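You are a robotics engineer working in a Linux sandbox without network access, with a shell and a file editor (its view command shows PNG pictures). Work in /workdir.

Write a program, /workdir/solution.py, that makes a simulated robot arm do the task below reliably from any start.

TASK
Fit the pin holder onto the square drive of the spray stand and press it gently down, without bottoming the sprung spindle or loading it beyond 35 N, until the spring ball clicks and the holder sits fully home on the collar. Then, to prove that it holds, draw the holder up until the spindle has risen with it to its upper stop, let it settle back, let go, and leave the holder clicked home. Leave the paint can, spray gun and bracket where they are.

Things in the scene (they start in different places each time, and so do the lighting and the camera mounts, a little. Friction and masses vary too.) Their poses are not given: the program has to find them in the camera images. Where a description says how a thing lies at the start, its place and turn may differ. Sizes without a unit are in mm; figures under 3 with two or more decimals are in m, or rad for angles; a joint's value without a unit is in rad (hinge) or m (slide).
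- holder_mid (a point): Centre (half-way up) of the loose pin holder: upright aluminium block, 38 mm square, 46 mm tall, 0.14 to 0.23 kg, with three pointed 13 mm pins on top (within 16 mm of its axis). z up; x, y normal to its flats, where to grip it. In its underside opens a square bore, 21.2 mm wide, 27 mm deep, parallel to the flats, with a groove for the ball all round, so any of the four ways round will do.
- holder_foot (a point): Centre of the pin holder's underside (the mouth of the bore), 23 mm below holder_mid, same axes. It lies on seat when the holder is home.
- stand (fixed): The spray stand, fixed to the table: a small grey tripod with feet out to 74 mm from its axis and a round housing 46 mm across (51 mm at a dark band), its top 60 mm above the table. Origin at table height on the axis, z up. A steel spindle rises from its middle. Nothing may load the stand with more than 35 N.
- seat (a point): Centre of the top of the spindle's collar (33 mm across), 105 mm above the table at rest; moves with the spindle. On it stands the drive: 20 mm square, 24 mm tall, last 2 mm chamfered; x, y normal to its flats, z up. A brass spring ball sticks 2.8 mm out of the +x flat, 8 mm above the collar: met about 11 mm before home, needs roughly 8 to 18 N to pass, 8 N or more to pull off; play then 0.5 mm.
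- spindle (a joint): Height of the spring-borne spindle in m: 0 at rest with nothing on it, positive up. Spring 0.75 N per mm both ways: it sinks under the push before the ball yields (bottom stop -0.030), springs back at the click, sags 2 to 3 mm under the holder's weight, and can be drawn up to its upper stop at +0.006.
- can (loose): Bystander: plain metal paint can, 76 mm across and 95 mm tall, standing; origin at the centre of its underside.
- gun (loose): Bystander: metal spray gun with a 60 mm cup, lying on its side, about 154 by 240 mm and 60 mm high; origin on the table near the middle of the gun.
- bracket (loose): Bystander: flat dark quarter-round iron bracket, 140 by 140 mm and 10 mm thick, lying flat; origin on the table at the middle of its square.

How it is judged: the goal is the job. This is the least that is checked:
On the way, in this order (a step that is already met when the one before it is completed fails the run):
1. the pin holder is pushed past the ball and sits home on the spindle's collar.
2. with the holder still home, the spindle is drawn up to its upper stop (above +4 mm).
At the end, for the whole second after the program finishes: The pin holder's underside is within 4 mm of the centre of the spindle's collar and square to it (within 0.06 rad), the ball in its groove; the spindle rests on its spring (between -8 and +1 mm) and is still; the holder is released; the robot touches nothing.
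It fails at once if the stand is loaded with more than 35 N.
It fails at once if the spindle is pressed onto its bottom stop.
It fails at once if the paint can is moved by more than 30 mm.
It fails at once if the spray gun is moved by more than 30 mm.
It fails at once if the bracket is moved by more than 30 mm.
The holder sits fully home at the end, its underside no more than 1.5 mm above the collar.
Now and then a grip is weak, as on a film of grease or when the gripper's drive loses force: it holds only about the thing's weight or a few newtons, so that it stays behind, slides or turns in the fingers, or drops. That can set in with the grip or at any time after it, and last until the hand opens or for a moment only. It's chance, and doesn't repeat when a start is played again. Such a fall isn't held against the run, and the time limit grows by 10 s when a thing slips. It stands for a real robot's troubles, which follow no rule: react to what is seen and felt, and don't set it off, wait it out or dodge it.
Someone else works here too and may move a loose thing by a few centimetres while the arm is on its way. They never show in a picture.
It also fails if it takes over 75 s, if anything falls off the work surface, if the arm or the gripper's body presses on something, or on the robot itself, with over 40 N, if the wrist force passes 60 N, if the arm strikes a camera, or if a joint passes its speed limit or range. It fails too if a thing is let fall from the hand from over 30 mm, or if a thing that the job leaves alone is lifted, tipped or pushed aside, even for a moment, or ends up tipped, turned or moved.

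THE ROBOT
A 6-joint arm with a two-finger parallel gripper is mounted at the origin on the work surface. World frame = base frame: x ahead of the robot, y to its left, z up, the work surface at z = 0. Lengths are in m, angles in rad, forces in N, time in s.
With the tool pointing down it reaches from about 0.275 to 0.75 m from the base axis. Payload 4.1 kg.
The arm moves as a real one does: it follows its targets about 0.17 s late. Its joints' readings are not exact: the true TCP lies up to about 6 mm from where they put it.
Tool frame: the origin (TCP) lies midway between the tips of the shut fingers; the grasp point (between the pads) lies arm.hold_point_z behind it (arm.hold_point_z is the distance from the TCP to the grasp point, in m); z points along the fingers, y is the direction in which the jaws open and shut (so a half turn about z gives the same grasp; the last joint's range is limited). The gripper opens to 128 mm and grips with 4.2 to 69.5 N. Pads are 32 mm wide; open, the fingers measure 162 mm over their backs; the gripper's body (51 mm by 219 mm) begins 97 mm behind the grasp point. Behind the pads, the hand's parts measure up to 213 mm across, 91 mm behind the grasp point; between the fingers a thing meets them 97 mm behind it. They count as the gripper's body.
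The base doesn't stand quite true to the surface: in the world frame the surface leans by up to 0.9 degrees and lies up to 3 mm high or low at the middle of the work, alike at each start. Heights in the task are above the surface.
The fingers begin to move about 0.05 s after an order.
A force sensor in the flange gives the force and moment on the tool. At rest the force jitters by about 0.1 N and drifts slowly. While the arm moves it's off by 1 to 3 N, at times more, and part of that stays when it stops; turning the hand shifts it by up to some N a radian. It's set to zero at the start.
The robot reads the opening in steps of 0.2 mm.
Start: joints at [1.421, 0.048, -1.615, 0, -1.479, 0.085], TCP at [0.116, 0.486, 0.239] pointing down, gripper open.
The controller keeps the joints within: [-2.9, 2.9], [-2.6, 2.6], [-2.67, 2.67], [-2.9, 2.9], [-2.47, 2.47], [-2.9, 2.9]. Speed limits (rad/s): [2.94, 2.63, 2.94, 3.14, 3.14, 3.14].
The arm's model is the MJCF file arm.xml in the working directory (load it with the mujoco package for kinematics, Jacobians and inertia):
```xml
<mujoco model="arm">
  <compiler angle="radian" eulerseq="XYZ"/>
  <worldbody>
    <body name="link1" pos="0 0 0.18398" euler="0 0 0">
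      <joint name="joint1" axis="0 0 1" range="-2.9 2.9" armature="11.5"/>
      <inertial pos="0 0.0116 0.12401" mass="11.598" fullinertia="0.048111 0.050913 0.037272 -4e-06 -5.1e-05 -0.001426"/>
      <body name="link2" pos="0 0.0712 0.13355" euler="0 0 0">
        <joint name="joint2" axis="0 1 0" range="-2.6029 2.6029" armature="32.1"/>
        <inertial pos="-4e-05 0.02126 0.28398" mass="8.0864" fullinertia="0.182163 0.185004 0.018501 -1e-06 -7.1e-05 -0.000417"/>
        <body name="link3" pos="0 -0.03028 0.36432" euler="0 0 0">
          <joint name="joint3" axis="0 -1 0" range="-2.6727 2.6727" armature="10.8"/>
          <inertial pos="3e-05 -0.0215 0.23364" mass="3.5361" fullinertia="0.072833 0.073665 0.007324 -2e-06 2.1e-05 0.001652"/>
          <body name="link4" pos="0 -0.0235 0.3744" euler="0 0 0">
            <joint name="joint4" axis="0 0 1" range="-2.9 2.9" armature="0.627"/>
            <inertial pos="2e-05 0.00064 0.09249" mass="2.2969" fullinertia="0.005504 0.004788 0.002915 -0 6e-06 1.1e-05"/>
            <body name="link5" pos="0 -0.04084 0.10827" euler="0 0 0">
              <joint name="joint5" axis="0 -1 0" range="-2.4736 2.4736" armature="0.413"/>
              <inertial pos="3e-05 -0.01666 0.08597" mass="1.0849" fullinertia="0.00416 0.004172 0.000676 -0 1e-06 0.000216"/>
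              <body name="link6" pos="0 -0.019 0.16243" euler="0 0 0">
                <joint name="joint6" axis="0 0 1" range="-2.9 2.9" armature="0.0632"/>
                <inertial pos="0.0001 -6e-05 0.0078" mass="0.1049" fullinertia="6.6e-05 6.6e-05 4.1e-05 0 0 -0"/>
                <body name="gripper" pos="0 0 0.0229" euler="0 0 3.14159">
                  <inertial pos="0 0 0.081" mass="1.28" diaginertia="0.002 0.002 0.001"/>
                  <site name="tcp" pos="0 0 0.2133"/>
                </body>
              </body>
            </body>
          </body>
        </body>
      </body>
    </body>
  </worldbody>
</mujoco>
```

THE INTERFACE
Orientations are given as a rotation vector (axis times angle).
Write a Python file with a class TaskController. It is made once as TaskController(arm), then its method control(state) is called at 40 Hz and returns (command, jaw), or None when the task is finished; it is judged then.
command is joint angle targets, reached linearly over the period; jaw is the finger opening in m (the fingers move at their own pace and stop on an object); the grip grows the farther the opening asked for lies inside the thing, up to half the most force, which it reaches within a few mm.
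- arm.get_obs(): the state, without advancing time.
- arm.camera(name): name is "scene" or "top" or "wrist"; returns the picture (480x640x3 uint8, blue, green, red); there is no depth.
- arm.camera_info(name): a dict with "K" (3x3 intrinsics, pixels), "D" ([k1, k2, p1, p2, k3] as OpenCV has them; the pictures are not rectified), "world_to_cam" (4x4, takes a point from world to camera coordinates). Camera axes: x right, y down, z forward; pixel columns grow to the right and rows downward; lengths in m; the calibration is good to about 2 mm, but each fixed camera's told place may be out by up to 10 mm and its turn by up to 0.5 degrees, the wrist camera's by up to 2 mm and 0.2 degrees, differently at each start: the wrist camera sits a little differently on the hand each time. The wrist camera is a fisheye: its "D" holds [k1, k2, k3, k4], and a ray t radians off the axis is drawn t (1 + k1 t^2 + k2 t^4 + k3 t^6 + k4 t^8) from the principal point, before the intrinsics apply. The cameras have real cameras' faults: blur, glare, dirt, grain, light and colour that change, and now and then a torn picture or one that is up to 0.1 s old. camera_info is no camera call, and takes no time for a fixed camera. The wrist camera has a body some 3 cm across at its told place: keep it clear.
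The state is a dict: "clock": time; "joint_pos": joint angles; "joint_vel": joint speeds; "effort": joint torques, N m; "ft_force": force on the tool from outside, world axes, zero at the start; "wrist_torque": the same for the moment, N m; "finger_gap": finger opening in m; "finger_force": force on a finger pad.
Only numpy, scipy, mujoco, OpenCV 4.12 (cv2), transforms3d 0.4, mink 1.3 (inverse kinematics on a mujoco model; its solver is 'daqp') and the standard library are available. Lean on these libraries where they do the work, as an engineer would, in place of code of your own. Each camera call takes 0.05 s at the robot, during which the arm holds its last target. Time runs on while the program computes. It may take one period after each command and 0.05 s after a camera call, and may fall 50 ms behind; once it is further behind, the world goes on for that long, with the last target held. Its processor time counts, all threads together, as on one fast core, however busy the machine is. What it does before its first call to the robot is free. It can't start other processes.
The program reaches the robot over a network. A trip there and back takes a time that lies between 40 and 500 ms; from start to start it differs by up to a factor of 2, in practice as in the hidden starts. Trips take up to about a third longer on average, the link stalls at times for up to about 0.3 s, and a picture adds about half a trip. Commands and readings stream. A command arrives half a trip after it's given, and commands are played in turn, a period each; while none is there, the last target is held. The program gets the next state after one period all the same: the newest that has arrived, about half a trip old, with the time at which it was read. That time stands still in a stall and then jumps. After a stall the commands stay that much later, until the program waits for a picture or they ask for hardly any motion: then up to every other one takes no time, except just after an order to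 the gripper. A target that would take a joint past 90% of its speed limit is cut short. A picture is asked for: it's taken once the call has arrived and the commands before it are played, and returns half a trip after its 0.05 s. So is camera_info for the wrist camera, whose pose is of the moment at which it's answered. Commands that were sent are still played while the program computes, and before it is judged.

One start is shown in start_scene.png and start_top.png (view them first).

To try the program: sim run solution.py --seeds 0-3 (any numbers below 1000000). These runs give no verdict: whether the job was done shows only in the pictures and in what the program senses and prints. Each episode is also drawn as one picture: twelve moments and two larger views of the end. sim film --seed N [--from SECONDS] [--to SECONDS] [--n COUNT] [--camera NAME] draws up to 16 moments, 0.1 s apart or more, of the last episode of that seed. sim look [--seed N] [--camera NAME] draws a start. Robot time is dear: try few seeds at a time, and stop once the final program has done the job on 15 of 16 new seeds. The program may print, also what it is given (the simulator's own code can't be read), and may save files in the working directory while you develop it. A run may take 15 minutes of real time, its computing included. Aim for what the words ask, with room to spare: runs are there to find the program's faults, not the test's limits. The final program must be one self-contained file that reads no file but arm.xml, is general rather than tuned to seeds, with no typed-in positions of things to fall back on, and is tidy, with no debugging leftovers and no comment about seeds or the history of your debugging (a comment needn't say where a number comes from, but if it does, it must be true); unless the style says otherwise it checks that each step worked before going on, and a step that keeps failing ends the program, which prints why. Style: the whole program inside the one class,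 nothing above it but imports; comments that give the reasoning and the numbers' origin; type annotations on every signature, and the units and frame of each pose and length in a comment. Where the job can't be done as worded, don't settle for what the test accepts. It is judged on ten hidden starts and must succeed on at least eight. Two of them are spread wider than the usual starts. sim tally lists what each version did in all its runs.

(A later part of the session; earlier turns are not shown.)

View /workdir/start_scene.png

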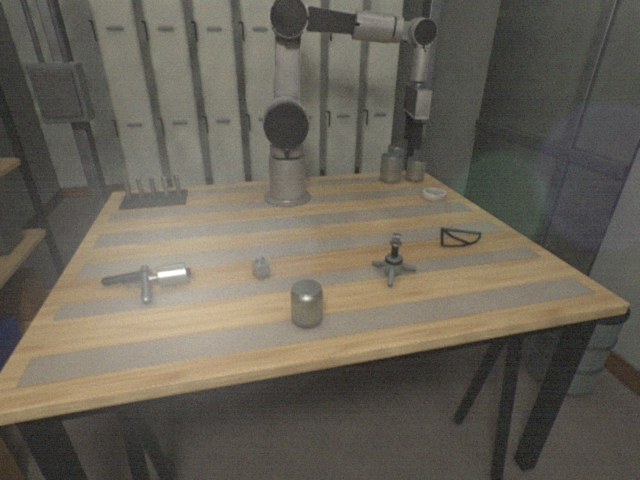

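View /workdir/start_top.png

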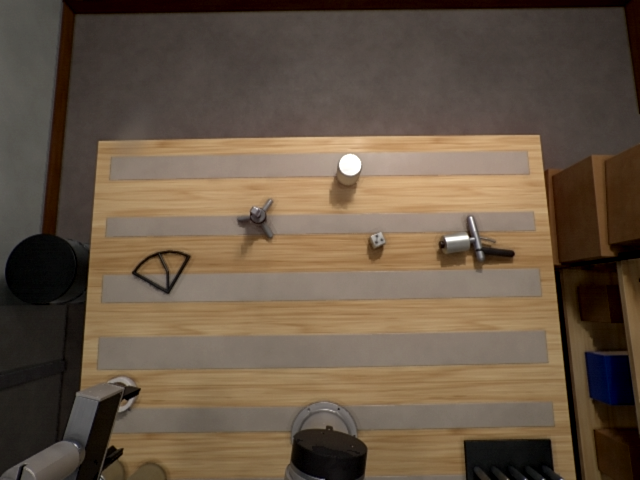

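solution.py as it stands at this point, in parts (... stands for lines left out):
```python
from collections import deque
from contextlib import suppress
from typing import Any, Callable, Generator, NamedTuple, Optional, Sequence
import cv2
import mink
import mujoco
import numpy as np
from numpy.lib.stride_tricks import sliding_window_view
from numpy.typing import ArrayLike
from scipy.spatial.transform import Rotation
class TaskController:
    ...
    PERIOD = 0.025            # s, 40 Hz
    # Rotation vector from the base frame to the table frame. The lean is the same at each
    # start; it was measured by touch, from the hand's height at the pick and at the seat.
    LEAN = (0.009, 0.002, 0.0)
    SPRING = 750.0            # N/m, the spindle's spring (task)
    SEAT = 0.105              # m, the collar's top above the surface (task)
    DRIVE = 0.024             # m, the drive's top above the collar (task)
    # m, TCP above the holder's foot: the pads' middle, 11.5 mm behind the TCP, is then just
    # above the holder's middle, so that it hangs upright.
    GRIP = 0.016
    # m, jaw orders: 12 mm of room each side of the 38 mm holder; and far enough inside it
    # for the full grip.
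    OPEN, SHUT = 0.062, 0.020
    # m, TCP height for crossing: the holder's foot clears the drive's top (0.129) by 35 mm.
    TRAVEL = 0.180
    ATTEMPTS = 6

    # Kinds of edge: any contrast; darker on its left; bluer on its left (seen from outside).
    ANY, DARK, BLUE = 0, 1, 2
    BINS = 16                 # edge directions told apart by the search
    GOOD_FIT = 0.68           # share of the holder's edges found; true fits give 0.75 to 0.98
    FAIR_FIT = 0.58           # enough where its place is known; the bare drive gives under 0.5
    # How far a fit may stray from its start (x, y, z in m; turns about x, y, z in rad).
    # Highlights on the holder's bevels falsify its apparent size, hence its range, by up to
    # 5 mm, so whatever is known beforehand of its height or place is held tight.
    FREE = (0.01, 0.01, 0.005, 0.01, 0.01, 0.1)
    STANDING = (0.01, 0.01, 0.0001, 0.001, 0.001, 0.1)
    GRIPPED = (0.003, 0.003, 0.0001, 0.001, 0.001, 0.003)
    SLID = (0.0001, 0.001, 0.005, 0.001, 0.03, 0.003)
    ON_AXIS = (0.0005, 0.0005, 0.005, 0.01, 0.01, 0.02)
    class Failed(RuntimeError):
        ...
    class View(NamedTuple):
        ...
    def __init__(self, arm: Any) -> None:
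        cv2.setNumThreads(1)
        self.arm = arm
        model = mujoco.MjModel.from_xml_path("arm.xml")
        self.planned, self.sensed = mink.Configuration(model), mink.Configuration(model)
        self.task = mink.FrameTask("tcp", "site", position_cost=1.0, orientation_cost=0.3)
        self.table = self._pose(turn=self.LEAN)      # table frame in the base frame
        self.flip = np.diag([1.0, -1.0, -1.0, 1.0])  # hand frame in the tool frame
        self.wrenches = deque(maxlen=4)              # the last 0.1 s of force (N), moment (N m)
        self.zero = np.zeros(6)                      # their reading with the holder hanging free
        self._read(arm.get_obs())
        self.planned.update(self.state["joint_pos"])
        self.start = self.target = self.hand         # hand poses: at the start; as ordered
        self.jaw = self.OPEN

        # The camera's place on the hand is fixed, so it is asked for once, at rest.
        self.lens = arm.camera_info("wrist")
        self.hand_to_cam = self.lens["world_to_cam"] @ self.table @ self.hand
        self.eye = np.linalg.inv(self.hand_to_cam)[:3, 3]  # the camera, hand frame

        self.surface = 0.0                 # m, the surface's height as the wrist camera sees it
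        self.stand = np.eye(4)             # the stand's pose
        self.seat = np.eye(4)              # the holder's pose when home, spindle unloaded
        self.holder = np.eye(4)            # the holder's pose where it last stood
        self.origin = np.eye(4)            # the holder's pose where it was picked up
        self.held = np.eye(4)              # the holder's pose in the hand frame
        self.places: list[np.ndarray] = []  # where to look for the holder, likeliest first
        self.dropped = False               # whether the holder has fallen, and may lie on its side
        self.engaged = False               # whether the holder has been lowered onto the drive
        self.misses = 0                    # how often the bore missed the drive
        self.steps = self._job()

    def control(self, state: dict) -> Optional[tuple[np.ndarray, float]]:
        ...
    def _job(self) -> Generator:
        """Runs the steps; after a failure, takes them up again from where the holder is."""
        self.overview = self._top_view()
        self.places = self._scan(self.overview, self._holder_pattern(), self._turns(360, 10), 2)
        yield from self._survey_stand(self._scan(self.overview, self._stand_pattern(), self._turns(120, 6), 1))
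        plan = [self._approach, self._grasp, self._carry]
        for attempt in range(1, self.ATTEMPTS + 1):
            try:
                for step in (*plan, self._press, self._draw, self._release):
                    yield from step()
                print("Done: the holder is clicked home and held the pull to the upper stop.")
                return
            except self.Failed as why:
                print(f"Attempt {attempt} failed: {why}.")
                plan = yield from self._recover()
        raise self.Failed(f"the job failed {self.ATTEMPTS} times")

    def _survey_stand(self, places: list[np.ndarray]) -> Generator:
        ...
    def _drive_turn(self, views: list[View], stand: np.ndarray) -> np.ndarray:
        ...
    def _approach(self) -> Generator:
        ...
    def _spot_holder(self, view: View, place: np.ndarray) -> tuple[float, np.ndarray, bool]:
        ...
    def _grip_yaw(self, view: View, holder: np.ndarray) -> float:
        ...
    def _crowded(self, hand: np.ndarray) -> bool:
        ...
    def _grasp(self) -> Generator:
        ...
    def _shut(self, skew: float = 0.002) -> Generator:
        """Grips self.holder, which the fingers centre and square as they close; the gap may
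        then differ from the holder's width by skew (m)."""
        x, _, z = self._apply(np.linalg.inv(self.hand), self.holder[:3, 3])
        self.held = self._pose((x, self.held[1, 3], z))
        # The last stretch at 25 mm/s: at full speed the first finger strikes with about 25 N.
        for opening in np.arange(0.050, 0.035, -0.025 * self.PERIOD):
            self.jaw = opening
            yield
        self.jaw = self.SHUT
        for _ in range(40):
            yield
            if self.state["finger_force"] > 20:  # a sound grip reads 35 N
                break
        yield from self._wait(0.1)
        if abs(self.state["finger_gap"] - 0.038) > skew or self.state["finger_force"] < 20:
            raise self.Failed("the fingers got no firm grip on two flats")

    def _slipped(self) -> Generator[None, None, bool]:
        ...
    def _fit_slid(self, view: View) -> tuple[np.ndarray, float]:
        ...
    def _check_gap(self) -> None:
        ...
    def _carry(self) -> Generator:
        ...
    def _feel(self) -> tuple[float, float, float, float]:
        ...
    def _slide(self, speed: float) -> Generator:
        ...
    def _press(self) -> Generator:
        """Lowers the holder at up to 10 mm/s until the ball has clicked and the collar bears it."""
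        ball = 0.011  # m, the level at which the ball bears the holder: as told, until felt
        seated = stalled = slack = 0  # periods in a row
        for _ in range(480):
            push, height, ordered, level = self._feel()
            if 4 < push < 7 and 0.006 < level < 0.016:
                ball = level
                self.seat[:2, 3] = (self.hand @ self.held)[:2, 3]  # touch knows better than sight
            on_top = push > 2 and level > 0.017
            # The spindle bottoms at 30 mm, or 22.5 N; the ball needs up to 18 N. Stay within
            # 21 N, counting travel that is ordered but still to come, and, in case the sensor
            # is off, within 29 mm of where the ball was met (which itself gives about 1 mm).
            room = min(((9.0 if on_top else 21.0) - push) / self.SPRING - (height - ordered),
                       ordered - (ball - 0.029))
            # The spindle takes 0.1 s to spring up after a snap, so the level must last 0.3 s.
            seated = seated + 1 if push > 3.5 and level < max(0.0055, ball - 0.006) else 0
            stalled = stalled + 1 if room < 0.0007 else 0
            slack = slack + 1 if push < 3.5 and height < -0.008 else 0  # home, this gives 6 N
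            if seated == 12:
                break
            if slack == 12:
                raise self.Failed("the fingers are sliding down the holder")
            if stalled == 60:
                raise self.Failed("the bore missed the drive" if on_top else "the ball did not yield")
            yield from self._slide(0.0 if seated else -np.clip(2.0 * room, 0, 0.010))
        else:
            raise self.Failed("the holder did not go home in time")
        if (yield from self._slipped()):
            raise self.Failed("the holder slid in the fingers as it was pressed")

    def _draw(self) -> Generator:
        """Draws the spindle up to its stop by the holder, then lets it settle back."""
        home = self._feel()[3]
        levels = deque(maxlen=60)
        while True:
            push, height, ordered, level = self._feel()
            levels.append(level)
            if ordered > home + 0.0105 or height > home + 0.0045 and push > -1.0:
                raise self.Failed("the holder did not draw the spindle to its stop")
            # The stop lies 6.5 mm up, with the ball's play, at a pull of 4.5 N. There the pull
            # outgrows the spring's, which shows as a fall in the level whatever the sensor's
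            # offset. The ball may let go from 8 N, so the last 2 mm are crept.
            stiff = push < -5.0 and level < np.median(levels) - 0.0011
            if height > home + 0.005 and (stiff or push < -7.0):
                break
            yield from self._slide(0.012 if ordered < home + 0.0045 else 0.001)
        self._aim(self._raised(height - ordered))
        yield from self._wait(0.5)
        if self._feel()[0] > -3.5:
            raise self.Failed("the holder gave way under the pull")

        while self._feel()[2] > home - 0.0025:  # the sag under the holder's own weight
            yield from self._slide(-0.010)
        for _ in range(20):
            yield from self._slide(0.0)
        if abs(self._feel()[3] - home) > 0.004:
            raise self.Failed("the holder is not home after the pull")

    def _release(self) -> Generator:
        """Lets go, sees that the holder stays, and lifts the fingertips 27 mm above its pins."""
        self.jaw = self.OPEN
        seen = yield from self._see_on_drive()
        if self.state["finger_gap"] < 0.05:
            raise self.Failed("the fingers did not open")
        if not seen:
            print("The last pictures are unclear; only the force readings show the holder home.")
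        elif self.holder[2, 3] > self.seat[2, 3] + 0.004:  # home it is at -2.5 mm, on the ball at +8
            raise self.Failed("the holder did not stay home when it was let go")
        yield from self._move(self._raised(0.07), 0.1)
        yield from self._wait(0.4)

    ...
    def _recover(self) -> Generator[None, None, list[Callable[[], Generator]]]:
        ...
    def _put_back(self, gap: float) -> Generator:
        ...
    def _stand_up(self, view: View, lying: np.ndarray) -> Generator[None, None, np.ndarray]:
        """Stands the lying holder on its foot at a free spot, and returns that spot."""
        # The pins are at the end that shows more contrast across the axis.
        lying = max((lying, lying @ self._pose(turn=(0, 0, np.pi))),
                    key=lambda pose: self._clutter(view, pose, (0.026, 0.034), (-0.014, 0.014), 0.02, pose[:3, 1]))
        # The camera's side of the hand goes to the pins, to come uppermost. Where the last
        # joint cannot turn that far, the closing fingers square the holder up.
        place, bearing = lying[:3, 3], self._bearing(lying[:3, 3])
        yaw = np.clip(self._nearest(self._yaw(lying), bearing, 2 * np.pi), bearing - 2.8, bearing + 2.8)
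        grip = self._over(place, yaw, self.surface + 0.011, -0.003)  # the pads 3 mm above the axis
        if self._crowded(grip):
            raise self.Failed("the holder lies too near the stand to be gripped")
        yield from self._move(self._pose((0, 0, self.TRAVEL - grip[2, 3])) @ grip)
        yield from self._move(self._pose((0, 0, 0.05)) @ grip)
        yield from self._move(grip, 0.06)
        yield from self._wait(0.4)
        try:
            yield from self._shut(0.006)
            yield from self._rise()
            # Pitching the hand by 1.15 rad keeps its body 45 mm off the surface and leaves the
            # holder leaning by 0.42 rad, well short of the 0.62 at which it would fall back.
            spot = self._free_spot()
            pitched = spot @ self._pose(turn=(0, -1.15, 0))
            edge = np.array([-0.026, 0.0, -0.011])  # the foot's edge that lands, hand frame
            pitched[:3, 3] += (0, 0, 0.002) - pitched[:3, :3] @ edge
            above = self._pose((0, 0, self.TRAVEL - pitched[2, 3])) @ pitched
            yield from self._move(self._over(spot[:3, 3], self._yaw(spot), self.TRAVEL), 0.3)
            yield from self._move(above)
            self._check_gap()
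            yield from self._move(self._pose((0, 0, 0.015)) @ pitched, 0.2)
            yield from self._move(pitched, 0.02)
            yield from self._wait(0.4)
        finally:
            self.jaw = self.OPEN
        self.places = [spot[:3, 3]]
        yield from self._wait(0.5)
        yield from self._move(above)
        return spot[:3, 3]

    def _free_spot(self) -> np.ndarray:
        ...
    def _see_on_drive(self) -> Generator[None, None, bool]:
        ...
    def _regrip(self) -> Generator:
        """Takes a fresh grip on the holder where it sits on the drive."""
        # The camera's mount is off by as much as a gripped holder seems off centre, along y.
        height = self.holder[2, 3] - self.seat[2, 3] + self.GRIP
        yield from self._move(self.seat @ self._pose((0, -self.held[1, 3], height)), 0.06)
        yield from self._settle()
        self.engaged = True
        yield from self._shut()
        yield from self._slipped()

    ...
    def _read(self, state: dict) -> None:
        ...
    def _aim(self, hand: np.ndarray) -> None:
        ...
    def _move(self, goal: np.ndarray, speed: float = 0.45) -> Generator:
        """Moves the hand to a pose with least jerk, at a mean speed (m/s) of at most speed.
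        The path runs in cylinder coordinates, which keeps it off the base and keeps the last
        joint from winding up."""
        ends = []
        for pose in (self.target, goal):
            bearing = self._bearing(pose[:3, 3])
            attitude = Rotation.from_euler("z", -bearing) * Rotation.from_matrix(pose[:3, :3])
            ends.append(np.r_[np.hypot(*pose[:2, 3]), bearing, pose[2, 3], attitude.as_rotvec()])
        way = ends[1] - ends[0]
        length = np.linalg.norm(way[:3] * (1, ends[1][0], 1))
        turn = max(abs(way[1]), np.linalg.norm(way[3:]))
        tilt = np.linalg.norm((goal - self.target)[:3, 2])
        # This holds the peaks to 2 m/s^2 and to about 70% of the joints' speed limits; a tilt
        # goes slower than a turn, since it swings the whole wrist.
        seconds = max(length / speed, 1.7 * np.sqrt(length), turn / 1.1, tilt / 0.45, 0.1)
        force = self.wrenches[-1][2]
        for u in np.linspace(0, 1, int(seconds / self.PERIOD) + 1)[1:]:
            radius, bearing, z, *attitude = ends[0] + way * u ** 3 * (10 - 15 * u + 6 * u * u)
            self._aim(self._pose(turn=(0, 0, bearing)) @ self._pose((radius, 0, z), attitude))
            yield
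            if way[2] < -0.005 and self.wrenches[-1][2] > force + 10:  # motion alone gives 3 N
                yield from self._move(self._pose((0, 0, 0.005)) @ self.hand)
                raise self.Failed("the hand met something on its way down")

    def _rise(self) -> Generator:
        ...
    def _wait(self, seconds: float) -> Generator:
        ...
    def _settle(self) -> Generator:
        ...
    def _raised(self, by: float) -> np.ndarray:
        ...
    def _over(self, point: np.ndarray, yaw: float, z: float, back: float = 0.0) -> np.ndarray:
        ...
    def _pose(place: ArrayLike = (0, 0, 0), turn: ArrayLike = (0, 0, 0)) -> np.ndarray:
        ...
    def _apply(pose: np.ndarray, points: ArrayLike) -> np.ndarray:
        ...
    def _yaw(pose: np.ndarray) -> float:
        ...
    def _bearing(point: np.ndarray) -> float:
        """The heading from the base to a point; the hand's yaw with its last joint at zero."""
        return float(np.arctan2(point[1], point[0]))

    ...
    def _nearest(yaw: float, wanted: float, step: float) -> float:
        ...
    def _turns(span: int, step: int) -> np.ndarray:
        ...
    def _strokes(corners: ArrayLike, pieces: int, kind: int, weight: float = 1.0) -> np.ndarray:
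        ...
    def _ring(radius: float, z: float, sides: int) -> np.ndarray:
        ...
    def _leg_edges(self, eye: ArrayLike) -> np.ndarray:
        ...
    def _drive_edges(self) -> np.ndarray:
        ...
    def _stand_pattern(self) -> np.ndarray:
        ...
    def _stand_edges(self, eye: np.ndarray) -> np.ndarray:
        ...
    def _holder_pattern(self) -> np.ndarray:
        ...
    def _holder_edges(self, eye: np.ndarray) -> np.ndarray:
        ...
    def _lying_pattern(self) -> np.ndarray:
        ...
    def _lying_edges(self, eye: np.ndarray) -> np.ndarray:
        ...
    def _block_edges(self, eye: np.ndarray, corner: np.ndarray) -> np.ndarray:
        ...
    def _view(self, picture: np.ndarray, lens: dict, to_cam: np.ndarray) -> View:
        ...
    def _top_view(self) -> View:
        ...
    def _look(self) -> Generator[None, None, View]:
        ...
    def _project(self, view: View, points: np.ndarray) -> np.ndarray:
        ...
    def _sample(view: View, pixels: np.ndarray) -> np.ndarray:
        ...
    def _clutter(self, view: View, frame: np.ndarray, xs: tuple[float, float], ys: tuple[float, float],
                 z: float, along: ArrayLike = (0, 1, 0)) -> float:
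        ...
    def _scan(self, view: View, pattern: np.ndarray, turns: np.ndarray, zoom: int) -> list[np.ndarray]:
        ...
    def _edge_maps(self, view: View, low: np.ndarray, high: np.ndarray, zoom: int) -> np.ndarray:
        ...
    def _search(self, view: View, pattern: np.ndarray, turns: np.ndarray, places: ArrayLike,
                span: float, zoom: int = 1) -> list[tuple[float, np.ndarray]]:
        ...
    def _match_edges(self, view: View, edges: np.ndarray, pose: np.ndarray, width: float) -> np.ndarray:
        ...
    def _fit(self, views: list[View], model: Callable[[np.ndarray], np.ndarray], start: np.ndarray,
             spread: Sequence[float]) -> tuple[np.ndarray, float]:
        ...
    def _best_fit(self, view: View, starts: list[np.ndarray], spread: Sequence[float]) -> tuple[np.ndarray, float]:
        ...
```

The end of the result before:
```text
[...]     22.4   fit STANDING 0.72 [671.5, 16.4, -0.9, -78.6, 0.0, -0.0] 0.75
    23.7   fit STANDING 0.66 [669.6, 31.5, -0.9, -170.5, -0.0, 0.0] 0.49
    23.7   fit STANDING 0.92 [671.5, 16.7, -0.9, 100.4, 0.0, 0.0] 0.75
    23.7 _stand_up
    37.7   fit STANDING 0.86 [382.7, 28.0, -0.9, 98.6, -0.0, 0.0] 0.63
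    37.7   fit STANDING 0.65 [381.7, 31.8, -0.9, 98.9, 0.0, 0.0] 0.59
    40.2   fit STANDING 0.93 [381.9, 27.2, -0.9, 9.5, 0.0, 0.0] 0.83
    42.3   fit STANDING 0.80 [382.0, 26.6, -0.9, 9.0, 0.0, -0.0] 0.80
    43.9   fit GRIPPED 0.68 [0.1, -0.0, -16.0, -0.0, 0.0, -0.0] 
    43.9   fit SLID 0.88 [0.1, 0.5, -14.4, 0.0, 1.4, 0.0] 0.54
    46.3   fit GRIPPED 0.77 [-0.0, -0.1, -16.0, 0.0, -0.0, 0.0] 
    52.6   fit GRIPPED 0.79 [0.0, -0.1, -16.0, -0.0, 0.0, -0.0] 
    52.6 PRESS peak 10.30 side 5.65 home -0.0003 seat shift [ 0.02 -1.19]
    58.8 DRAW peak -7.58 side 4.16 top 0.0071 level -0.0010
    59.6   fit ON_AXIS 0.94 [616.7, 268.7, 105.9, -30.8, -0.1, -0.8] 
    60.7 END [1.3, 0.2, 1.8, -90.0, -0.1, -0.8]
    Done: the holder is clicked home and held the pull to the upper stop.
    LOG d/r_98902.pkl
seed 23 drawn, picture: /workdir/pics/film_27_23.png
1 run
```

```bash
cd /workdir; python - <<'E'
s=open('solution.py').read()
def rep(a,b):
    global s
    assert a in s,a
    s=s.replace(a,b)
rep("        self.overview = self._top_view()\n        self.places","        self.places")
rep("        self.steps = self._job()","        self.overview = self._top_view()   # the whole table, before the arm is in the way\n        self.steps = self._job()")
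rep("true fits give 0.75 to 0.98","true fits mostly give over 0.75")
rep("the bare drive gives under 0.5","the bare drive gives up to 0.5")
rep("first finger strikes with about 25 N","first finger can strike with 25 N")
rep("well short of the 0.62 at which","well short of the 0.6 or so at which")
rep("to about 70% of the joints'","to about 80% of the joints'")
rep("motion alone gives 3 N","motion alone gives about 3 N")
rep("the hand's yaw with its last joint at zero","about the hand's yaw with its last joint at 0")
rep("self.seat[2, 3] + 0.004:  # home it is at -2.5 mm, on the ball at +8","self.seat[2, 3] + self.BETWEEN:")
rep("    # m, TCP above the holder's foot:","""    SAG = 0.0025              # m, the spindle's sag under the holder's weight (task)
    BALL = 0.011              # m, how far above home the holder meets the ball (task)
    BETWEEN = 0.004           # m above the unloaded seat: a loose holder's foot is lower if home
    # m, TCP above the holder's foot:""")
rep("ball = 0.011  # m","ball = self.BALL  # m")
rep("home - 0.0025:  # the sag under the holder's own weight","home - self.SAG:")
rep('''        # The camera's mount is off by as much as a gripped holder seems off centre, along y.
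        height = self.holder[2, 3] - self.seat[2, 3] + self.GRIP
        yield from self._move(self.seat @ self._pose((0, -self.held[1, 3], height)), 0.06)
''','''        # It rests on the collar or on the ball, whose heights are known better than seen.
        height = self.holder[2, 3] - self.seat[2, 3]
        if height < self.BALL + 0.003:
            height = (0.0 if height < self.BETWEEN else self.BALL) - self.SAG
        self.holder = self.seat @ self._pose((0, 0, height))
        # The camera's mount is off along y by as much as a gripped holder seems off centre.
        yield from self._move(self.holder @ self._pose((0, -self.held[1, 3], self.GRIP)), 0.06)
''')
rep("        seated = stalled = slack = 0  # periods in a row\n","        seated = stalled = slack = 0  # periods in a row\n        peak = 0.0  # N\n")
rep("            if 4 < push < 7 and","            peak = max(peak, push)\n            if 4 < push < 7 and")
rep('''as it was pressed")
''','''as it was pressed")
        print(f"Home on the collar, {1000 * level:+.1f} mm from where it was expected, after {peak:.1f} N at most.")
''')
rep('''        if self._feel()[0] > -3.5:
            raise self.Failed("the holder gave way under the pull")
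''','''        pull = -self._feel()[0]
        if pull < 3.5:
            raise self.Failed("the holder gave way under the pull")
        print(f"At the upper stop, {1000 * (height - home):.1f} mm up, it holds {pull:.1f} N.")
''')
rep("Done: the holder is clicked home and held the pull to the upper stop.","Done: the holder is clicked home and let go.")
open('solution.py','w').write(s)
E
awk 'length>120' solution.py; wc -l solution.py; sed -n 1,560p solution.py
```

```text
934 solution.py
from collections import deque
from contextlib import suppress
from typing import Any, Callable, Generator, NamedTuple, Optional, Sequence

import cv2
import mink
import mujoco
import numpy as np
from numpy.lib.stride_tricks import sliding_window_view
from numpy.typing import ArrayLike
from scipy.spatial.transform import Rotation


class TaskController:
    """Fits the pin holder on the spray stand's drive, proves that it holds, and lets go.

    The top camera says roughly where things are, the wrist camera measures them by fitting
    their edges, and the force sensor guides the press and the pull. The steps are generators
    that yield once per control period; each checks its result and raises Failed otherwise.

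    Units are m, rad, N and s unless marked. Poses are 4x4 matrices. Frames:
      table   the base frame turned so that z is normal to the work surface; all poses and
              points are in this frame unless another is named
      hand    origin at the TCP, z back along the fingers (up), y along the jaws' travel,
              x towards the wrist camera
      holder  origin at holder_foot, z along its axis
      stand   origin on the surface, z along its axis, x along the ball's flat and one leg
    """

    PERIOD = 0.025            # s, 40 Hz
    # Rotation vector from the base frame to the table frame. The lean is the same at each
    # start; it was measured by touch, from the hand's height at the pick and at the seat.
    LEAN = (0.009, 0.002, 0.0)
    SPRING = 750.0            # N/m, the spindle's spring (task)
    SEAT = 0.105              # m, the collar's top above the surface (task)
    DRIVE = 0.024             # m, the drive's top above the collar (task)
    SAG = 0.0025              # m, the spindle's sag under the holder's weight (task)
    BALL = 0.011              # m, how far above home the holder meets the ball (task)
    BETWEEN = 0.004           # m above the unloaded seat: a loose holder's foot is lower if home
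    # m, TCP above the holder's foot: the pads' middle, 11.5 mm behind the TCP, is then just
    # above the holder's middle, so that it hangs upright.
    GRIP = 0.016
    # m, jaw orders: 12 mm of room each side of the 38 mm holder; and far enough inside it
    # for the full grip.
    OPEN, SHUT = 0.062, 0.020
    # m, TCP height for crossing: the holder's foot clears the drive's top (0.129) by 35 mm.
    TRAVEL = 0.180
    ATTEMPTS = 6

    # Kinds of edge: any contrast; darker on its left; bluer on its left (seen from outside).
    ANY, DARK, BLUE = 0, 1, 2
    BINS = 16                 # edge directions told apart by the search
    GOOD_FIT = 0.68           # share of the holder's edges found; true fits mostly give over 0.75
    FAIR_FIT = 0.58           # enough where its place is known; the bare drive gives up to 0.5
    # How far a fit may stray from its start (x, y, z in m; turns about x, y, z in rad).
    # Highlights on the holder's bevels falsify its apparent size, hence its range, by up to
    # 5 mm, so whatever is known beforehand of its height or place is held tight.
    FREE = (0.01, 0.01, 0.005, 0.01, 0.01, 0.1)
    STANDING = (0.01, 0.01, 0.0001, 0.001, 0.001, 0.1)
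    GRIPPED = (0.003, 0.003, 0.0001, 0.001, 0.001, 0.003)
    SLID = (0.0001, 0.001, 0.005, 0.001, 0.03, 0.003)
    ON_AXIS = (0.0005, 0.0005, 0.005, 0.01, 0.01, 0.02)

    class Failed(RuntimeError):
        """A step did not work; the message says why."""

    class View(NamedTuple):
        """A picture, prepared for finding edges, with its calibration."""
        planes: np.ndarray    # rows x columns x (log brightness, log red over blue)
        K: np.ndarray         # intrinsics, pixels
        D: np.ndarray         # distortion: 4 terms for the fisheye, else 5
        to_cam: np.ndarray    # takes points from the view's frame (table or hand) to the camera

    def __init__(self, arm: Any) -> None:
        cv2.setNumThreads(1)
        self.arm = arm
        model = mujoco.MjModel.from_xml_path("arm.xml")
        self.planned, self.sensed = mink.Configuration(model), mink.Configuration(model)
        self.task = mink.FrameTask("tcp", "site", position_cost=1.0, orientation_cost=0.3)
        self.table = self._pose(turn=self.LEAN)      # table frame in the base frame
        self.flip = np.diag([1.0, -1.0, -1.0, 1.0])  # hand frame in the tool frame
        self.wrenches = deque(maxlen=4)              # the last 0.1 s of force (N), moment (N m)
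        self.zero = np.zeros(6)                      # their reading with the holder hanging free
        self._read(arm.get_obs())
        self.planned.update(self.state["joint_pos"])
        self.start = self.target = self.hand         # hand poses: at the start; as ordered
        self.jaw = self.OPEN

        # The camera's place on the hand is fixed, so it is asked for once, at rest.
        self.lens = arm.camera_info("wrist")
        self.hand_to_cam = self.lens["world_to_cam"] @ self.table @ self.hand
        self.eye = np.linalg.inv(self.hand_to_cam)[:3, 3]  # the camera, hand frame

        self.surface = 0.0                 # m, the surface's height as the wrist camera sees it
        self.stand = np.eye(4)             # the stand's pose
        self.seat = np.eye(4)              # the holder's pose when home, spindle unloaded
        self.holder = np.eye(4)            # the holder's pose where it last stood
        self.origin = np.eye(4)            # the holder's pose where it was picked up
        self.held = np.eye(4)              # the holder's pose in the hand frame
        self.places: list[np.ndarray] = []  # where to look for the holder, likeliest first
        self.dropped = False               # whether the holder has fallen, and may lie on its side
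        self.engaged = False               # whether the holder has been lowered onto the drive
        self.misses = 0                    # how often the bore missed the drive
        self.overview = self._top_view()   # the whole table, before the arm is in the way
        self.steps = self._job()

    def control(self, state: dict) -> Optional[tuple[np.ndarray, float]]:
        """Returns joint targets (rad) and the jaw opening (m), or None when finished."""
        self._read(state)
        try:
            next(self.steps)
        except StopIteration:
            return None
        except self.Failed as why:
            print(f"Stopped: {why}.")
            return None
        return self.planned.q, self.jaw

    # ---------------------------------------------------------------------------- the job

    def _job(self) -> Generator:
        """Runs the steps; after a failure, takes them up again from where the holder is."""
        self.places = self._scan(self.overview, self._holder_pattern(), self._turns(360, 10), 2)
        yield from self._survey_stand(self._scan(self.overview, self._stand_pattern(), self._turns(120, 6), 1))
        plan = [self._approach, self._grasp, self._carry]
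        for attempt in range(1, self.ATTEMPTS + 1):
            try:
                for step in (*plan, self._press, self._draw, self._release):
                    yield from step()
                print("Done: the holder is clicked home and let go.")
                return
            except self.Failed as why:
                print(f"Attempt {attempt} failed: {why}.")
                plan = yield from self._recover()
        raise self.Failed(f"the job failed {self.ATTEMPTS} times")

    def _survey_stand(self, places: list[np.ndarray]) -> Generator:
        """Measures the seat's pose and the surface's height; places are guesses at the stand."""
        for place in np.repeat(places, 2, axis=0):  # twice each: a picture may be torn
            yield from self._move(self._over(place, self._bearing(place), 0.20, self.eye[0]))
            view = yield from self._look()
            score, stand = self._search(view, self._stand_pattern(), self._turns(120, 3), [place], 0.04)[0]
            if score > 0.55:  # the stand scores about 0.8 to 0.9 from here
                break
        else:
            raise self.Failed("the stand was not found")
        stand = self._fit([view], self._stand_edges, stand, self.FREE)[0]
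        stand = stand @ self._drive_turn([view], stand)

        for _ in range(3):
            # The ball tilts a holder that rides loose on it by 0.09 rad. With the ball facing
            # a finger, a fresh grip squares that up again.
            yaw = self._nearest(self._yaw(stand) + np.pi / 2, self._bearing(stand[:3, 3]), np.pi)
            # The hand looks with the yaw that it will fit the holder with, so that the error in
            # the camera's mount is the same for drive and holder, and cancels. The view from
            # straight above gives the place; the slanting one adds the height. The fingertips
            # stay 26 mm above the drive.
            views = []
            for back in (self.eye[0], 0.02):
                yield from self._move(self._over(stand[:3, 3], yaw, stand[2, 3] + 0.155, back))
                views.append((yield from self._look()))
            upright = self._pose(stand[:3, 3], (0, 0, self._yaw(stand)))
            stand, quality = self._fit(views, self._stand_edges, upright, self.FREE)
            turn = self._drive_turn(views, stand)
            if quality > 0.6 and turn[0, 0] > 0:
                # The fitted tilt is noise but lets the drive's top, which counts, fit freely.
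                place = self._apply(stand, (0, 0, self.SEAT + self.DRIVE)) - (0, 0, self.DRIVE)
                self.seat = self._pose(place, (0, 0, self._nearest(self._yaw(stand), yaw, np.pi / 2)))
                self.stand, self.surface = stand, place[2] - self.SEAT
                return
            stand = stand @ turn
        raise self.Failed("the drive could not be measured")

    def _drive_turn(self, views: list[View], stand: np.ndarray) -> np.ndarray:
        """The legs give the stand's yaw only up to thirds of a turn; returns the turn (4x4,
        stand frame) that also lines the model up with the drive's flats."""
        turns = [self._pose(turn=(0, 0, third * 2 * np.pi / 3)) for third in range(3)]
        return max(turns, key=lambda turn: sum(
            self._search(view, self._drive_edges(), (stand @ turn)[None, :3, :3], [stand[:3, 3]], 0.002, 2)[0][0]
            for view in views))

    def _approach(self) -> Generator:
        """Finds the holder, which may have been moved or have fallen, and stops over it."""
        yield from self._rise()
        if not self.places:  # lost: clear the top camera's view and ask it again
            yield from self._move(self.start)
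            yield from self._settle()
            self.places = self._scan(self._top_view(), self._holder_pattern(), self._turns(360, 10), 2)
        queue, self.places = list(np.repeat(self.places, 2, axis=0)), []  # a picture may be torn
        for _ in range(8):
            if not queue:
                break
            place = queue.pop(0)
            yield from self._move(self._over(place, self._bearing(place), self.TRAVEL, 0.07))
            view = yield from self._look()
            merit, holder, lying = self._spot_holder(view, place)
            if merit < 1.3:  # the holder gives about 1.4 to 1.8, other things up to 1.2
                continue
            self.places = [holder[:3, 3]]
            if np.linalg.norm((holder[:3, 3] - place)[:2]) > 0.05:  # judge it from straight above
                queue.insert(0, holder[:3, 3])
            elif lying:
                queue.insert(0, (yield from self._stand_up(view, holder)))
            else:
                self.holder = self._pose(holder[:3, 3], (0, 0, self._grip_yaw(view, holder)))
                yield from self._move(self._over(holder[:3, 3], self._yaw(self.holder), self.TRAVEL))
                return
        raise self.Failed("the holder was not found")

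    def _spot_holder(self, view: View, place: np.ndarray) -> tuple[float, np.ndarray, bool]:
        """The best match within 0.1 m of a place: its search score plus its fit's quality, its
        pose, and whether that is of the holder lying on its side, as it may after a drop."""
        tiles = [(place[0] + x, place[1] + y, self.surface) for x in (-0.07, 0, 0.07) for y in (-0.07, 0, 0.07)]
        shapes = [(False, self._holder_pattern(), self._holder_edges)]
        if self.dropped:
            shapes.append((True, self._lying_pattern(), self._lying_edges))
        matches = []
        for lying, pattern, model in shapes:
            score, guess = self._search(view, pattern, self._turns(360, 6), tiles, 0.037)[0]
            pose, quality = self._fit([view], model, guess, self.STANDING)
            # The lying model, having no pins to find, scores the more easily.
            matches.append((score + quality - 0.12 * lying, pose, lying))
        return max(matches, key=lambda match: match[0])

    def _grip_yaw(self, view: View, holder: np.ndarray) -> float:
        """The hand's yaw for the pair of flats that leaves the most room."""
        bearing = self._bearing(holder[:3, 3])
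        nearest = self._nearest(self._yaw(holder), bearing, np.pi / 2)
        costs = {}
        for yaw in (nearest, nearest - np.copysign(np.pi / 2, nearest - bearing)):
            frame = self._pose(holder[:3, 3], (0, 0, yaw))
            # The open fingers' footprints, with 8 mm or more to spare.
            clutter = max(self._clutter(view, frame, (-0.024, 0.024), (side * 0.03, side * 0.06), 0.03)
                          for side in (-1, 1))
            costs[yaw] = clutter + self._crowded(frame) + 0.04 * abs(yaw - bearing)
        return min(costs, key=costs.get)

    def _crowded(self, hand: np.ndarray) -> bool:
        """Whether the open hand, lowered to the surface there, would come within 5 mm of the
        stand: its body (51 x 219 mm) of the drive's corners, or a finger of a leg."""
        to_hand = np.linalg.inv(hand) @ self.stand
        legs = np.vstack([np.linspace(0, 0.067, 12)[:, None] * turn[:, 0] for turn in self._turns(360, 120)])
        reach = abs(self._apply(to_hand, legs)[:, :2])
        return bool(np.all(reach[0] < (0.045, 0.129)) or np.all(reach < (0.029, 0.061), axis=1).any())

    def _grasp(self) -> Generator:
        """Looks again from 21 mm above the pins and from around the holder, grips and lifts."""
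        # Close to the stand, a grip 17 mm higher passes over both its legs and its drive.
        grip = self.GRIP + 0.017 * self._crowded(self.holder)
        for height, speed in ((0.08, 0.3), (grip, 0.07)):
            place = self.holder[:3, 3]
            yield from self._move(self._over(place, self._yaw(self.holder), self.surface + height), speed)
            for _ in range(3):
                view = yield from self._look()
                outline = self._holder_edges(np.linalg.inv(view.to_cam @ self.holder)[:3, 3])
                turns = self._turns(360, 4)[np.arange(-3, 4)] @ self.holder[:3, :3]
                guess = self._search(view, outline, turns, [place], 0.02)[0][1]
< truncated lines 259-305 >
...      self.held = held if moved else self.held
                return moved
        raise self.Failed("the holder cannot be made out in the fingers")

    def _fit_slid(self, view: View) -> tuple[np.ndarray, float]:
        """The holder's pose (hand frame, as the view) and the fit's quality, given that it has
        slid along the fingers or turned about the pads' middle."""
        pivot = self.arm.hold_point_z - self.held[2, 3]  # m up the holder's axis
        x, y, _ = self._apply(self.held, (0, 0, pivot))
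        pattern = self._holder_edges(self.eye) - (0, 0, pivot, 0, 0, pivot, 0, 0)
        places = [(x, y, foot + pivot) for foot in np.arange(-0.046, 0.014, 0.002)]
        fits = []
        for tilts in ([0], np.arange(-28, 29, 4)):  # degrees
            turns = Rotation.from_euler("y", np.c_[tilts], degrees=True).as_matrix()
            for _, start in self._search(view, pattern, turns, places, 0.0)[:3]:
                start[:2, 3] = x, y
                fits.append(self._fit([view], self._holder_edges, start @ self._pose((0, 0, -pivot)), self.SLID))
        # A tilt can make the seam on the holder's side pass for an edge, so it must fit better.
        return max(fits, key=lambda fit: fit[1] - 0.6 * abs(fit[0][0, 2]))

    def _check_gap(self) -> None:
        """Raises Failed if the fingers have closed further than the holder would let them."""
        if self.state["finger_gap"] < 0.034:
            raise self.Failed("the holder dropped out of the fingers")

    def _carry(self) -> Generator:
        """Brings the bore to 6 mm above the drive, and zeroes the force sensor there."""
        yield from self._rise()
        self._check_gap()
        yield from self._move(self._over(self.seat[:3, 3], self._yaw(self.seat), self.TRAVEL), 0.3)
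        yield from self._slipped()
        if abs(self.held[0, 2]) > 0.05:  # the bore's play allows about this tilt
            raise self.Failed("the holder turned in the fingers")
        # Chamfer and play catch 2.6 mm of error. After a miss, aim about that much aside along
        # x, where the camera's slant makes the holder's place the least sure.
        aside = (0.0, 0.0025, -0.0025)[self.misses]
        yield from self._move(self.seat @ self._pose((aside, 0, self.DRIVE + 0.006) - self.held[:3, 3]), 0.08)
        yield from self._settle()
        readings = []
        for _ in range(10):
            yield
            readings.append(self.wrenches[-1])
        self._check_gap()
        self.zero = np.mean(readings, axis=0)
        self.engaged = True

    def _feel(self) -> tuple[float, float, float, float]:
        """Returns the spindle's push on the holder (N, negative when it pulls), and three
        heights of the holder's foot above the unloaded seat (m): as measured, as ordered, and
        the level at which the spring would be slack. That level tells what carries the holder:
        24 mm the drive's top, 11 mm the ball, 0 the collar."""
        push = np.mean(self.wrenches, axis=0)[2] - self.zero[2]
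        height, ordered = ((hand @ self.held)[2, 3] - self.seat[2, 3] for hand in (self.hand, self.target))
        return push, height, ordered, height + push / self.SPRING

    def _slide(self, speed: float) -> Generator:
        """One period of motion along the spindle (m/s, up), giving way to side loads."""
        # The moment, over the 0.22 m from sensor to bore, shows side loads with far less noise
        # than the force does. Under 0.6 N may be the push itself acting off the axis.
        moment = (np.mean(self.wrenches, axis=0) - self.zero)[3:5]
        side = np.array([-moment[1], moment[0]]) / 0.22
        load = np.clip(side - np.clip(side, -0.6, 0.6), -8, 8)
        give = 0.0003 * load  # m/s
        if load.any():
            # The joints' servos wind up against the drive; drawing the target towards the
            # hand damps the swing that this would cause.
            give += 1.5 * (self.hand - self.target)[:2, 3]
        self._aim(self._pose(np.r_[give, speed] * self.PERIOD) @ self.target)
        yield
        self._check_gap()

    def _press(self) -> Generator:
        """Lowers the holder at up to 10 mm/s until the ball has clicked and the collar bears it."""
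        ball = self.BALL  # m, the level at which the ball bears the holder: as told, until felt
        seated = stalled = slack = 0  # periods in a row
        peak = 0.0  # N
        for _ in range(480):
            push, height, ordered, level = self._feel()
            peak = max(peak, push)
            if 4 < push < 7 and 0.006 < level < 0.016:
                ball = level
                self.seat[:2, 3] = (self.hand @ self.held)[:2, 3]  # touch knows better than sight
            on_top = push > 2 and level > 0.017
            # The spindle bottoms at 30 mm, or 22.5 N; the ball needs up to 18 N. Stay within
            # 21 N, counting travel that is ordered but still to come, and, in case the sensor
            # is off, within 29 mm of where the ball was met (which itself gives about 1 mm).
            room = min(((9.0 if on_top else 21.0) - push) / self.SPRING - (height - ordered),
                       ordered - (ball - 0.029))
            # The spindle takes 0.1 s to spring up after a snap, so the level must last 0.3 s.
            seated = seated + 1 if push > 3.5 and level < max(0.0055, ball - 0.006) else 0
            stalled = stalled + 1 if room < 0.0007 else 0
            slack = slack + 1 if push < 3.5 and height < -0.008 else 0  # home, this gives 6 N
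            if seated == 12:
                break
            if slack == 12:
                raise self.Failed("the fingers are sliding down the holder")
            if stalled == 60:
                raise self.Failed("the bore missed the drive" if on_top else "the ball did not yield")
            yield from self._slide(0.0 if seated else -np.clip(2.0 * room, 0, 0.010))
        else:
            raise self.Failed("the holder did not go home in time")
        if (yield from self._slipped()):
            raise self.Failed("the holder slid in the fingers as it was pressed")
        print(f"Home on the collar, {1000 * level:+.1f} mm from where it was expected, after {peak:.1f} N at most.")

    def _draw(self) -> Generator:
        """Draws the spindle up to its stop by the holder, then lets it settle back."""
        home = self._feel()[3]
        levels = deque(maxlen=60)
        while True:
            push, height, ordered, level = self._feel()
            levels.append(level)
            if ordered > home + 0.0105 or height > home + 0.0045 and push > -1.0:
                raise self.Failed("the holder did not draw the spindle to its stop")
            # The stop lies 6.5 mm up, with the ball's play, at a pull of 4.5 N. There the pull
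            # outgrows the spring's, which shows as a fall in the level whatever the sensor's
            # offset. The ball may let go from 8 N, so the last 2 mm are crept.
            stiff = push < -5.0 and level < np.median(levels) - 0.0011
            if height > home + 0.005 and (stiff or push < -7.0):
                break
            yield from self._slide(0.012 if ordered < home + 0.0045 else 0.001)
        self._aim(self._raised(height - ordered))
        yield from self._wait(0.5)
        pull = -self._feel()[0]
        if pull < 3.5:
            raise self.Failed("the holder gave way under the pull")
        print(f"At the upper stop, {1000 * (height - home):.1f} mm up, it holds {pull:.1f} N.")

        while self._feel()[2] > home - self.SAG:
            yield from self._slide(-0.010)
        for _ in range(20):
            yield from self._slide(0.0)
        if abs(self._feel()[3] - home) > 0.004:
            raise self.Failed("the holder is not home after the pull")

    def _release(self) -> Generator:
        """Lets go, sees that the holder stays, and lifts the fingertips 27 mm above its pins."""
        self.jaw = self.OPEN
        seen = yield from self._see_on_drive()
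        if self.state["finger_gap"] < 0.05:
            raise self.Failed("the fingers did not open")
        if not seen:
            print("The last pictures are unclear; only the force readings show the holder home.")
        elif self.holder[2, 3] > self.seat[2, 3] + self.BETWEEN:
            raise self.Failed("the holder did not stay home when it was let go")
        yield from self._move(self._raised(0.07), 0.1)
        yield from self._wait(0.4)

    # --------------------------------------------------------------------------- recovery

    def _recover(self) -> Generator[None, None, list[Callable[[], Generator]]]:
        """Finds out where the holder is and returns the steps that lead from there to the press."""
        # Slacken the spring first, or it would throw the holder when the fingers open.
        for _ in range(120 if self.engaged and self.jaw == self.SHUT else 0):
            push, height, ordered, _ = self._feel()
            if push + self.SPRING * (height - ordered) < 2.0 and height > -0.008 or ordered > 0.025:
                break
            self._aim(self._raised(0.015 * self.PERIOD))
            yield
        engaged, self.engaged = self.engaged, False

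        if self.jaw == self.SHUT:
            moved = None  # unknown
            with suppress(self.Failed):
                moved = yield from self._slipped()
            if self.state["finger_gap"] < 0.034:
                self.places = [self.last_grip, (self.last_grip + self.origin[:3, 3]) / 2]
            elif not engaged or self._feel()[1] > 0.017:  # held, and not on the drive
                if engaged and moved is False and self.misses < 2:
                    self.misses += 1
                    return [self._carry]
                # If it is not known how far it has slid down, leave room for that.
                yield from self._put_back(0.02 if moved is None else 0.002)
                return [self._grasp, self._carry]
        self.jaw = self.OPEN
        if np.linalg.norm((self.target - self.seat)[:2, 3]) < 0.02 and (yield from self._see_on_drive()):
            return [self._regrip]
        return [self._approach, self._grasp, self._carry]

    def _put_back(self, gap: float) -> Generator:
        """Sets the holder down where it was picked up, letting go gap (m) above the surface."""
        goal = self._pose((0, 0, gap)) @ self.origin @ np.linalg.inv(self.held)
        if np.linalg.norm((goal - self.target)[:2, 3]) > 0.02:
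            yield from self._rise()
            yield from self._move(self._pose((0, 0, self.TRAVEL - goal[2, 3])) @ goal, 0.3)
            yield from self._move(self._pose((0, 0, 0.02)) @ goal)
        with suppress(self.Failed):  # meeting the surface early does as well
            yield from self._move(goal, 0.02)
        yield from self._wait(0.3)
        self.jaw, self.holder, self.misses = self.OPEN, self.origin, 0
        yield from self._wait(0.3)

    def _stand_up(self, view: View, lying: np.ndarray) -> Generator[None, None, np.ndarray]:
        """Stands the lying holder on its foot at a free spot, and returns that spot."""
        # The pins are at the end that shows more contrast across the axis.
        lying = max((lying, lying @ self._pose(turn=(0, 0, np.pi))),
                    key=lambda pose: self._clutter(view, pose, (0.026, 0.034), (-0.014, 0.014), 0.02, pose[:3, 1]))
        # The camera's side of the hand goes to the pins, to come uppermost. Where the last
        # joint cannot turn that far, the closing fingers square the holder up.
        place, bearing = lying[:3, 3], self._bearing(lying[:3, 3])
        yaw = np.clip(self._nearest(self._yaw(lying), bearing, 2 * np.pi), bearing - 2.8, bearing + 2.8)
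        grip = self._over(place, yaw, self.surface + 0.011, -0.003)  # the pads 3 mm above the axis
        if self._crowded(grip):
            raise self.Failed("the holder lies too near the stand to be gripped")
        yield from self._move(self._pose((0, 0, self.TRAVEL - grip[2, 3])) @ grip)
        yield from self._move(self._pose((0, 0, 0.05)) @ grip)
        yield from self._move(grip, 0.06)
        yield from self._wait(0.4)
        try:
            yield from self._shut(0.006)
            yield from self._rise()
            # Pitching the hand by 1.15 rad keeps its body 45 mm off the surface and leaves the
            # holder leaning by 0.42 rad, well short of the 0.6 or so at which it would fall back.
            spot = self._free_spot()
            pitched = spot @ self._pose(turn=(0, -1.15, 0))
            edge = np.array([-0.026, 0.0, -0.011])  # the foot's edge that lands, hand frame
            pitched[:3, 3] += (0, 0, 0.002) - pitched[:3, :3] @ edge
            above = self._pose((0, 0, self.TRAVEL - pitched[2, 3])) @ pitched
            yield from self._move(self._over(spot[:3, 3], self._yaw(spot), self.TRAVEL), 0.3)
            yield from self._move(above)
            self._check_gap()
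            yield from self._move(self._pose((0, 0, 0.015)) @ pitched, 0.2)
            yield from self._move(pitched, 0.02)
            yield from self._wait(0.4)
        finally:
            self.jaw = self.OPEN
        self.places = [spot[:3, 3]]
        yield from self._wait(0.5)
        yield from self._move(above)
        return spot[:3, 3]

    def _free_spot(self) -> np.ndarray:
        """The pose on the surface, x along the fingers, with the most room for the pitched
        hand and wrist, which reach 0.4 m behind it. Pointing across the base's bearing keeps
        the wrist within reach and away from its singular pose."""
        spots = [self._pose(turn=(0, 0, bearing)) @ self._pose((radius, 0, self.surface), (0, 0, side * 1.4))
                 for radius in (0.33, 0.39, 0.45) for bearing in (-0.6, -0.3, 0, 0.3, 0.6) for side in (-1, 1)]
        return min(spots, key=lambda spot: self._clutter(self.overview, spot, (-0.4, 0.12), (-0.14, 0.14), 0.03)
                   + 0.002 * abs(self._yaw(spot) - self._yaw(self.target)))

    def _see_on_drive(self) -> Generator[None, None, bool]:
        """Returns whether the holder, just let go, is on the drive; if so, sets self.holder."""
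        yield from self._wait(0.5)
        axis = self._pose(self.seat[:3, 3], (0, 0, self._yaw(self.stand)))
        starts = [axis @ self._pose((0, 0, z)) for z in np.arange(-0.003, 0.025, 0.005)]
        starts += [axis @ self._pose((0, 0, z), (0, -0.09, 0)) for z in (0.006, 0.01)]  # tilted by the ball
        for _ in range(3):
            holder, quality = self._best_fit((yield from self._look()), starts, self.ON_AXIS)
            if quality > self.FAIR_FIT:
                self.holder = holder
                return True
        return False

    def _regrip(self) -> Generator:
        """Takes a fresh grip on the holder where it sits on the drive."""
        # It rests on the collar or on the ball, whose heights are known better than seen.
        height = self.holder[2, 3] - self.seat[2, 3]
```

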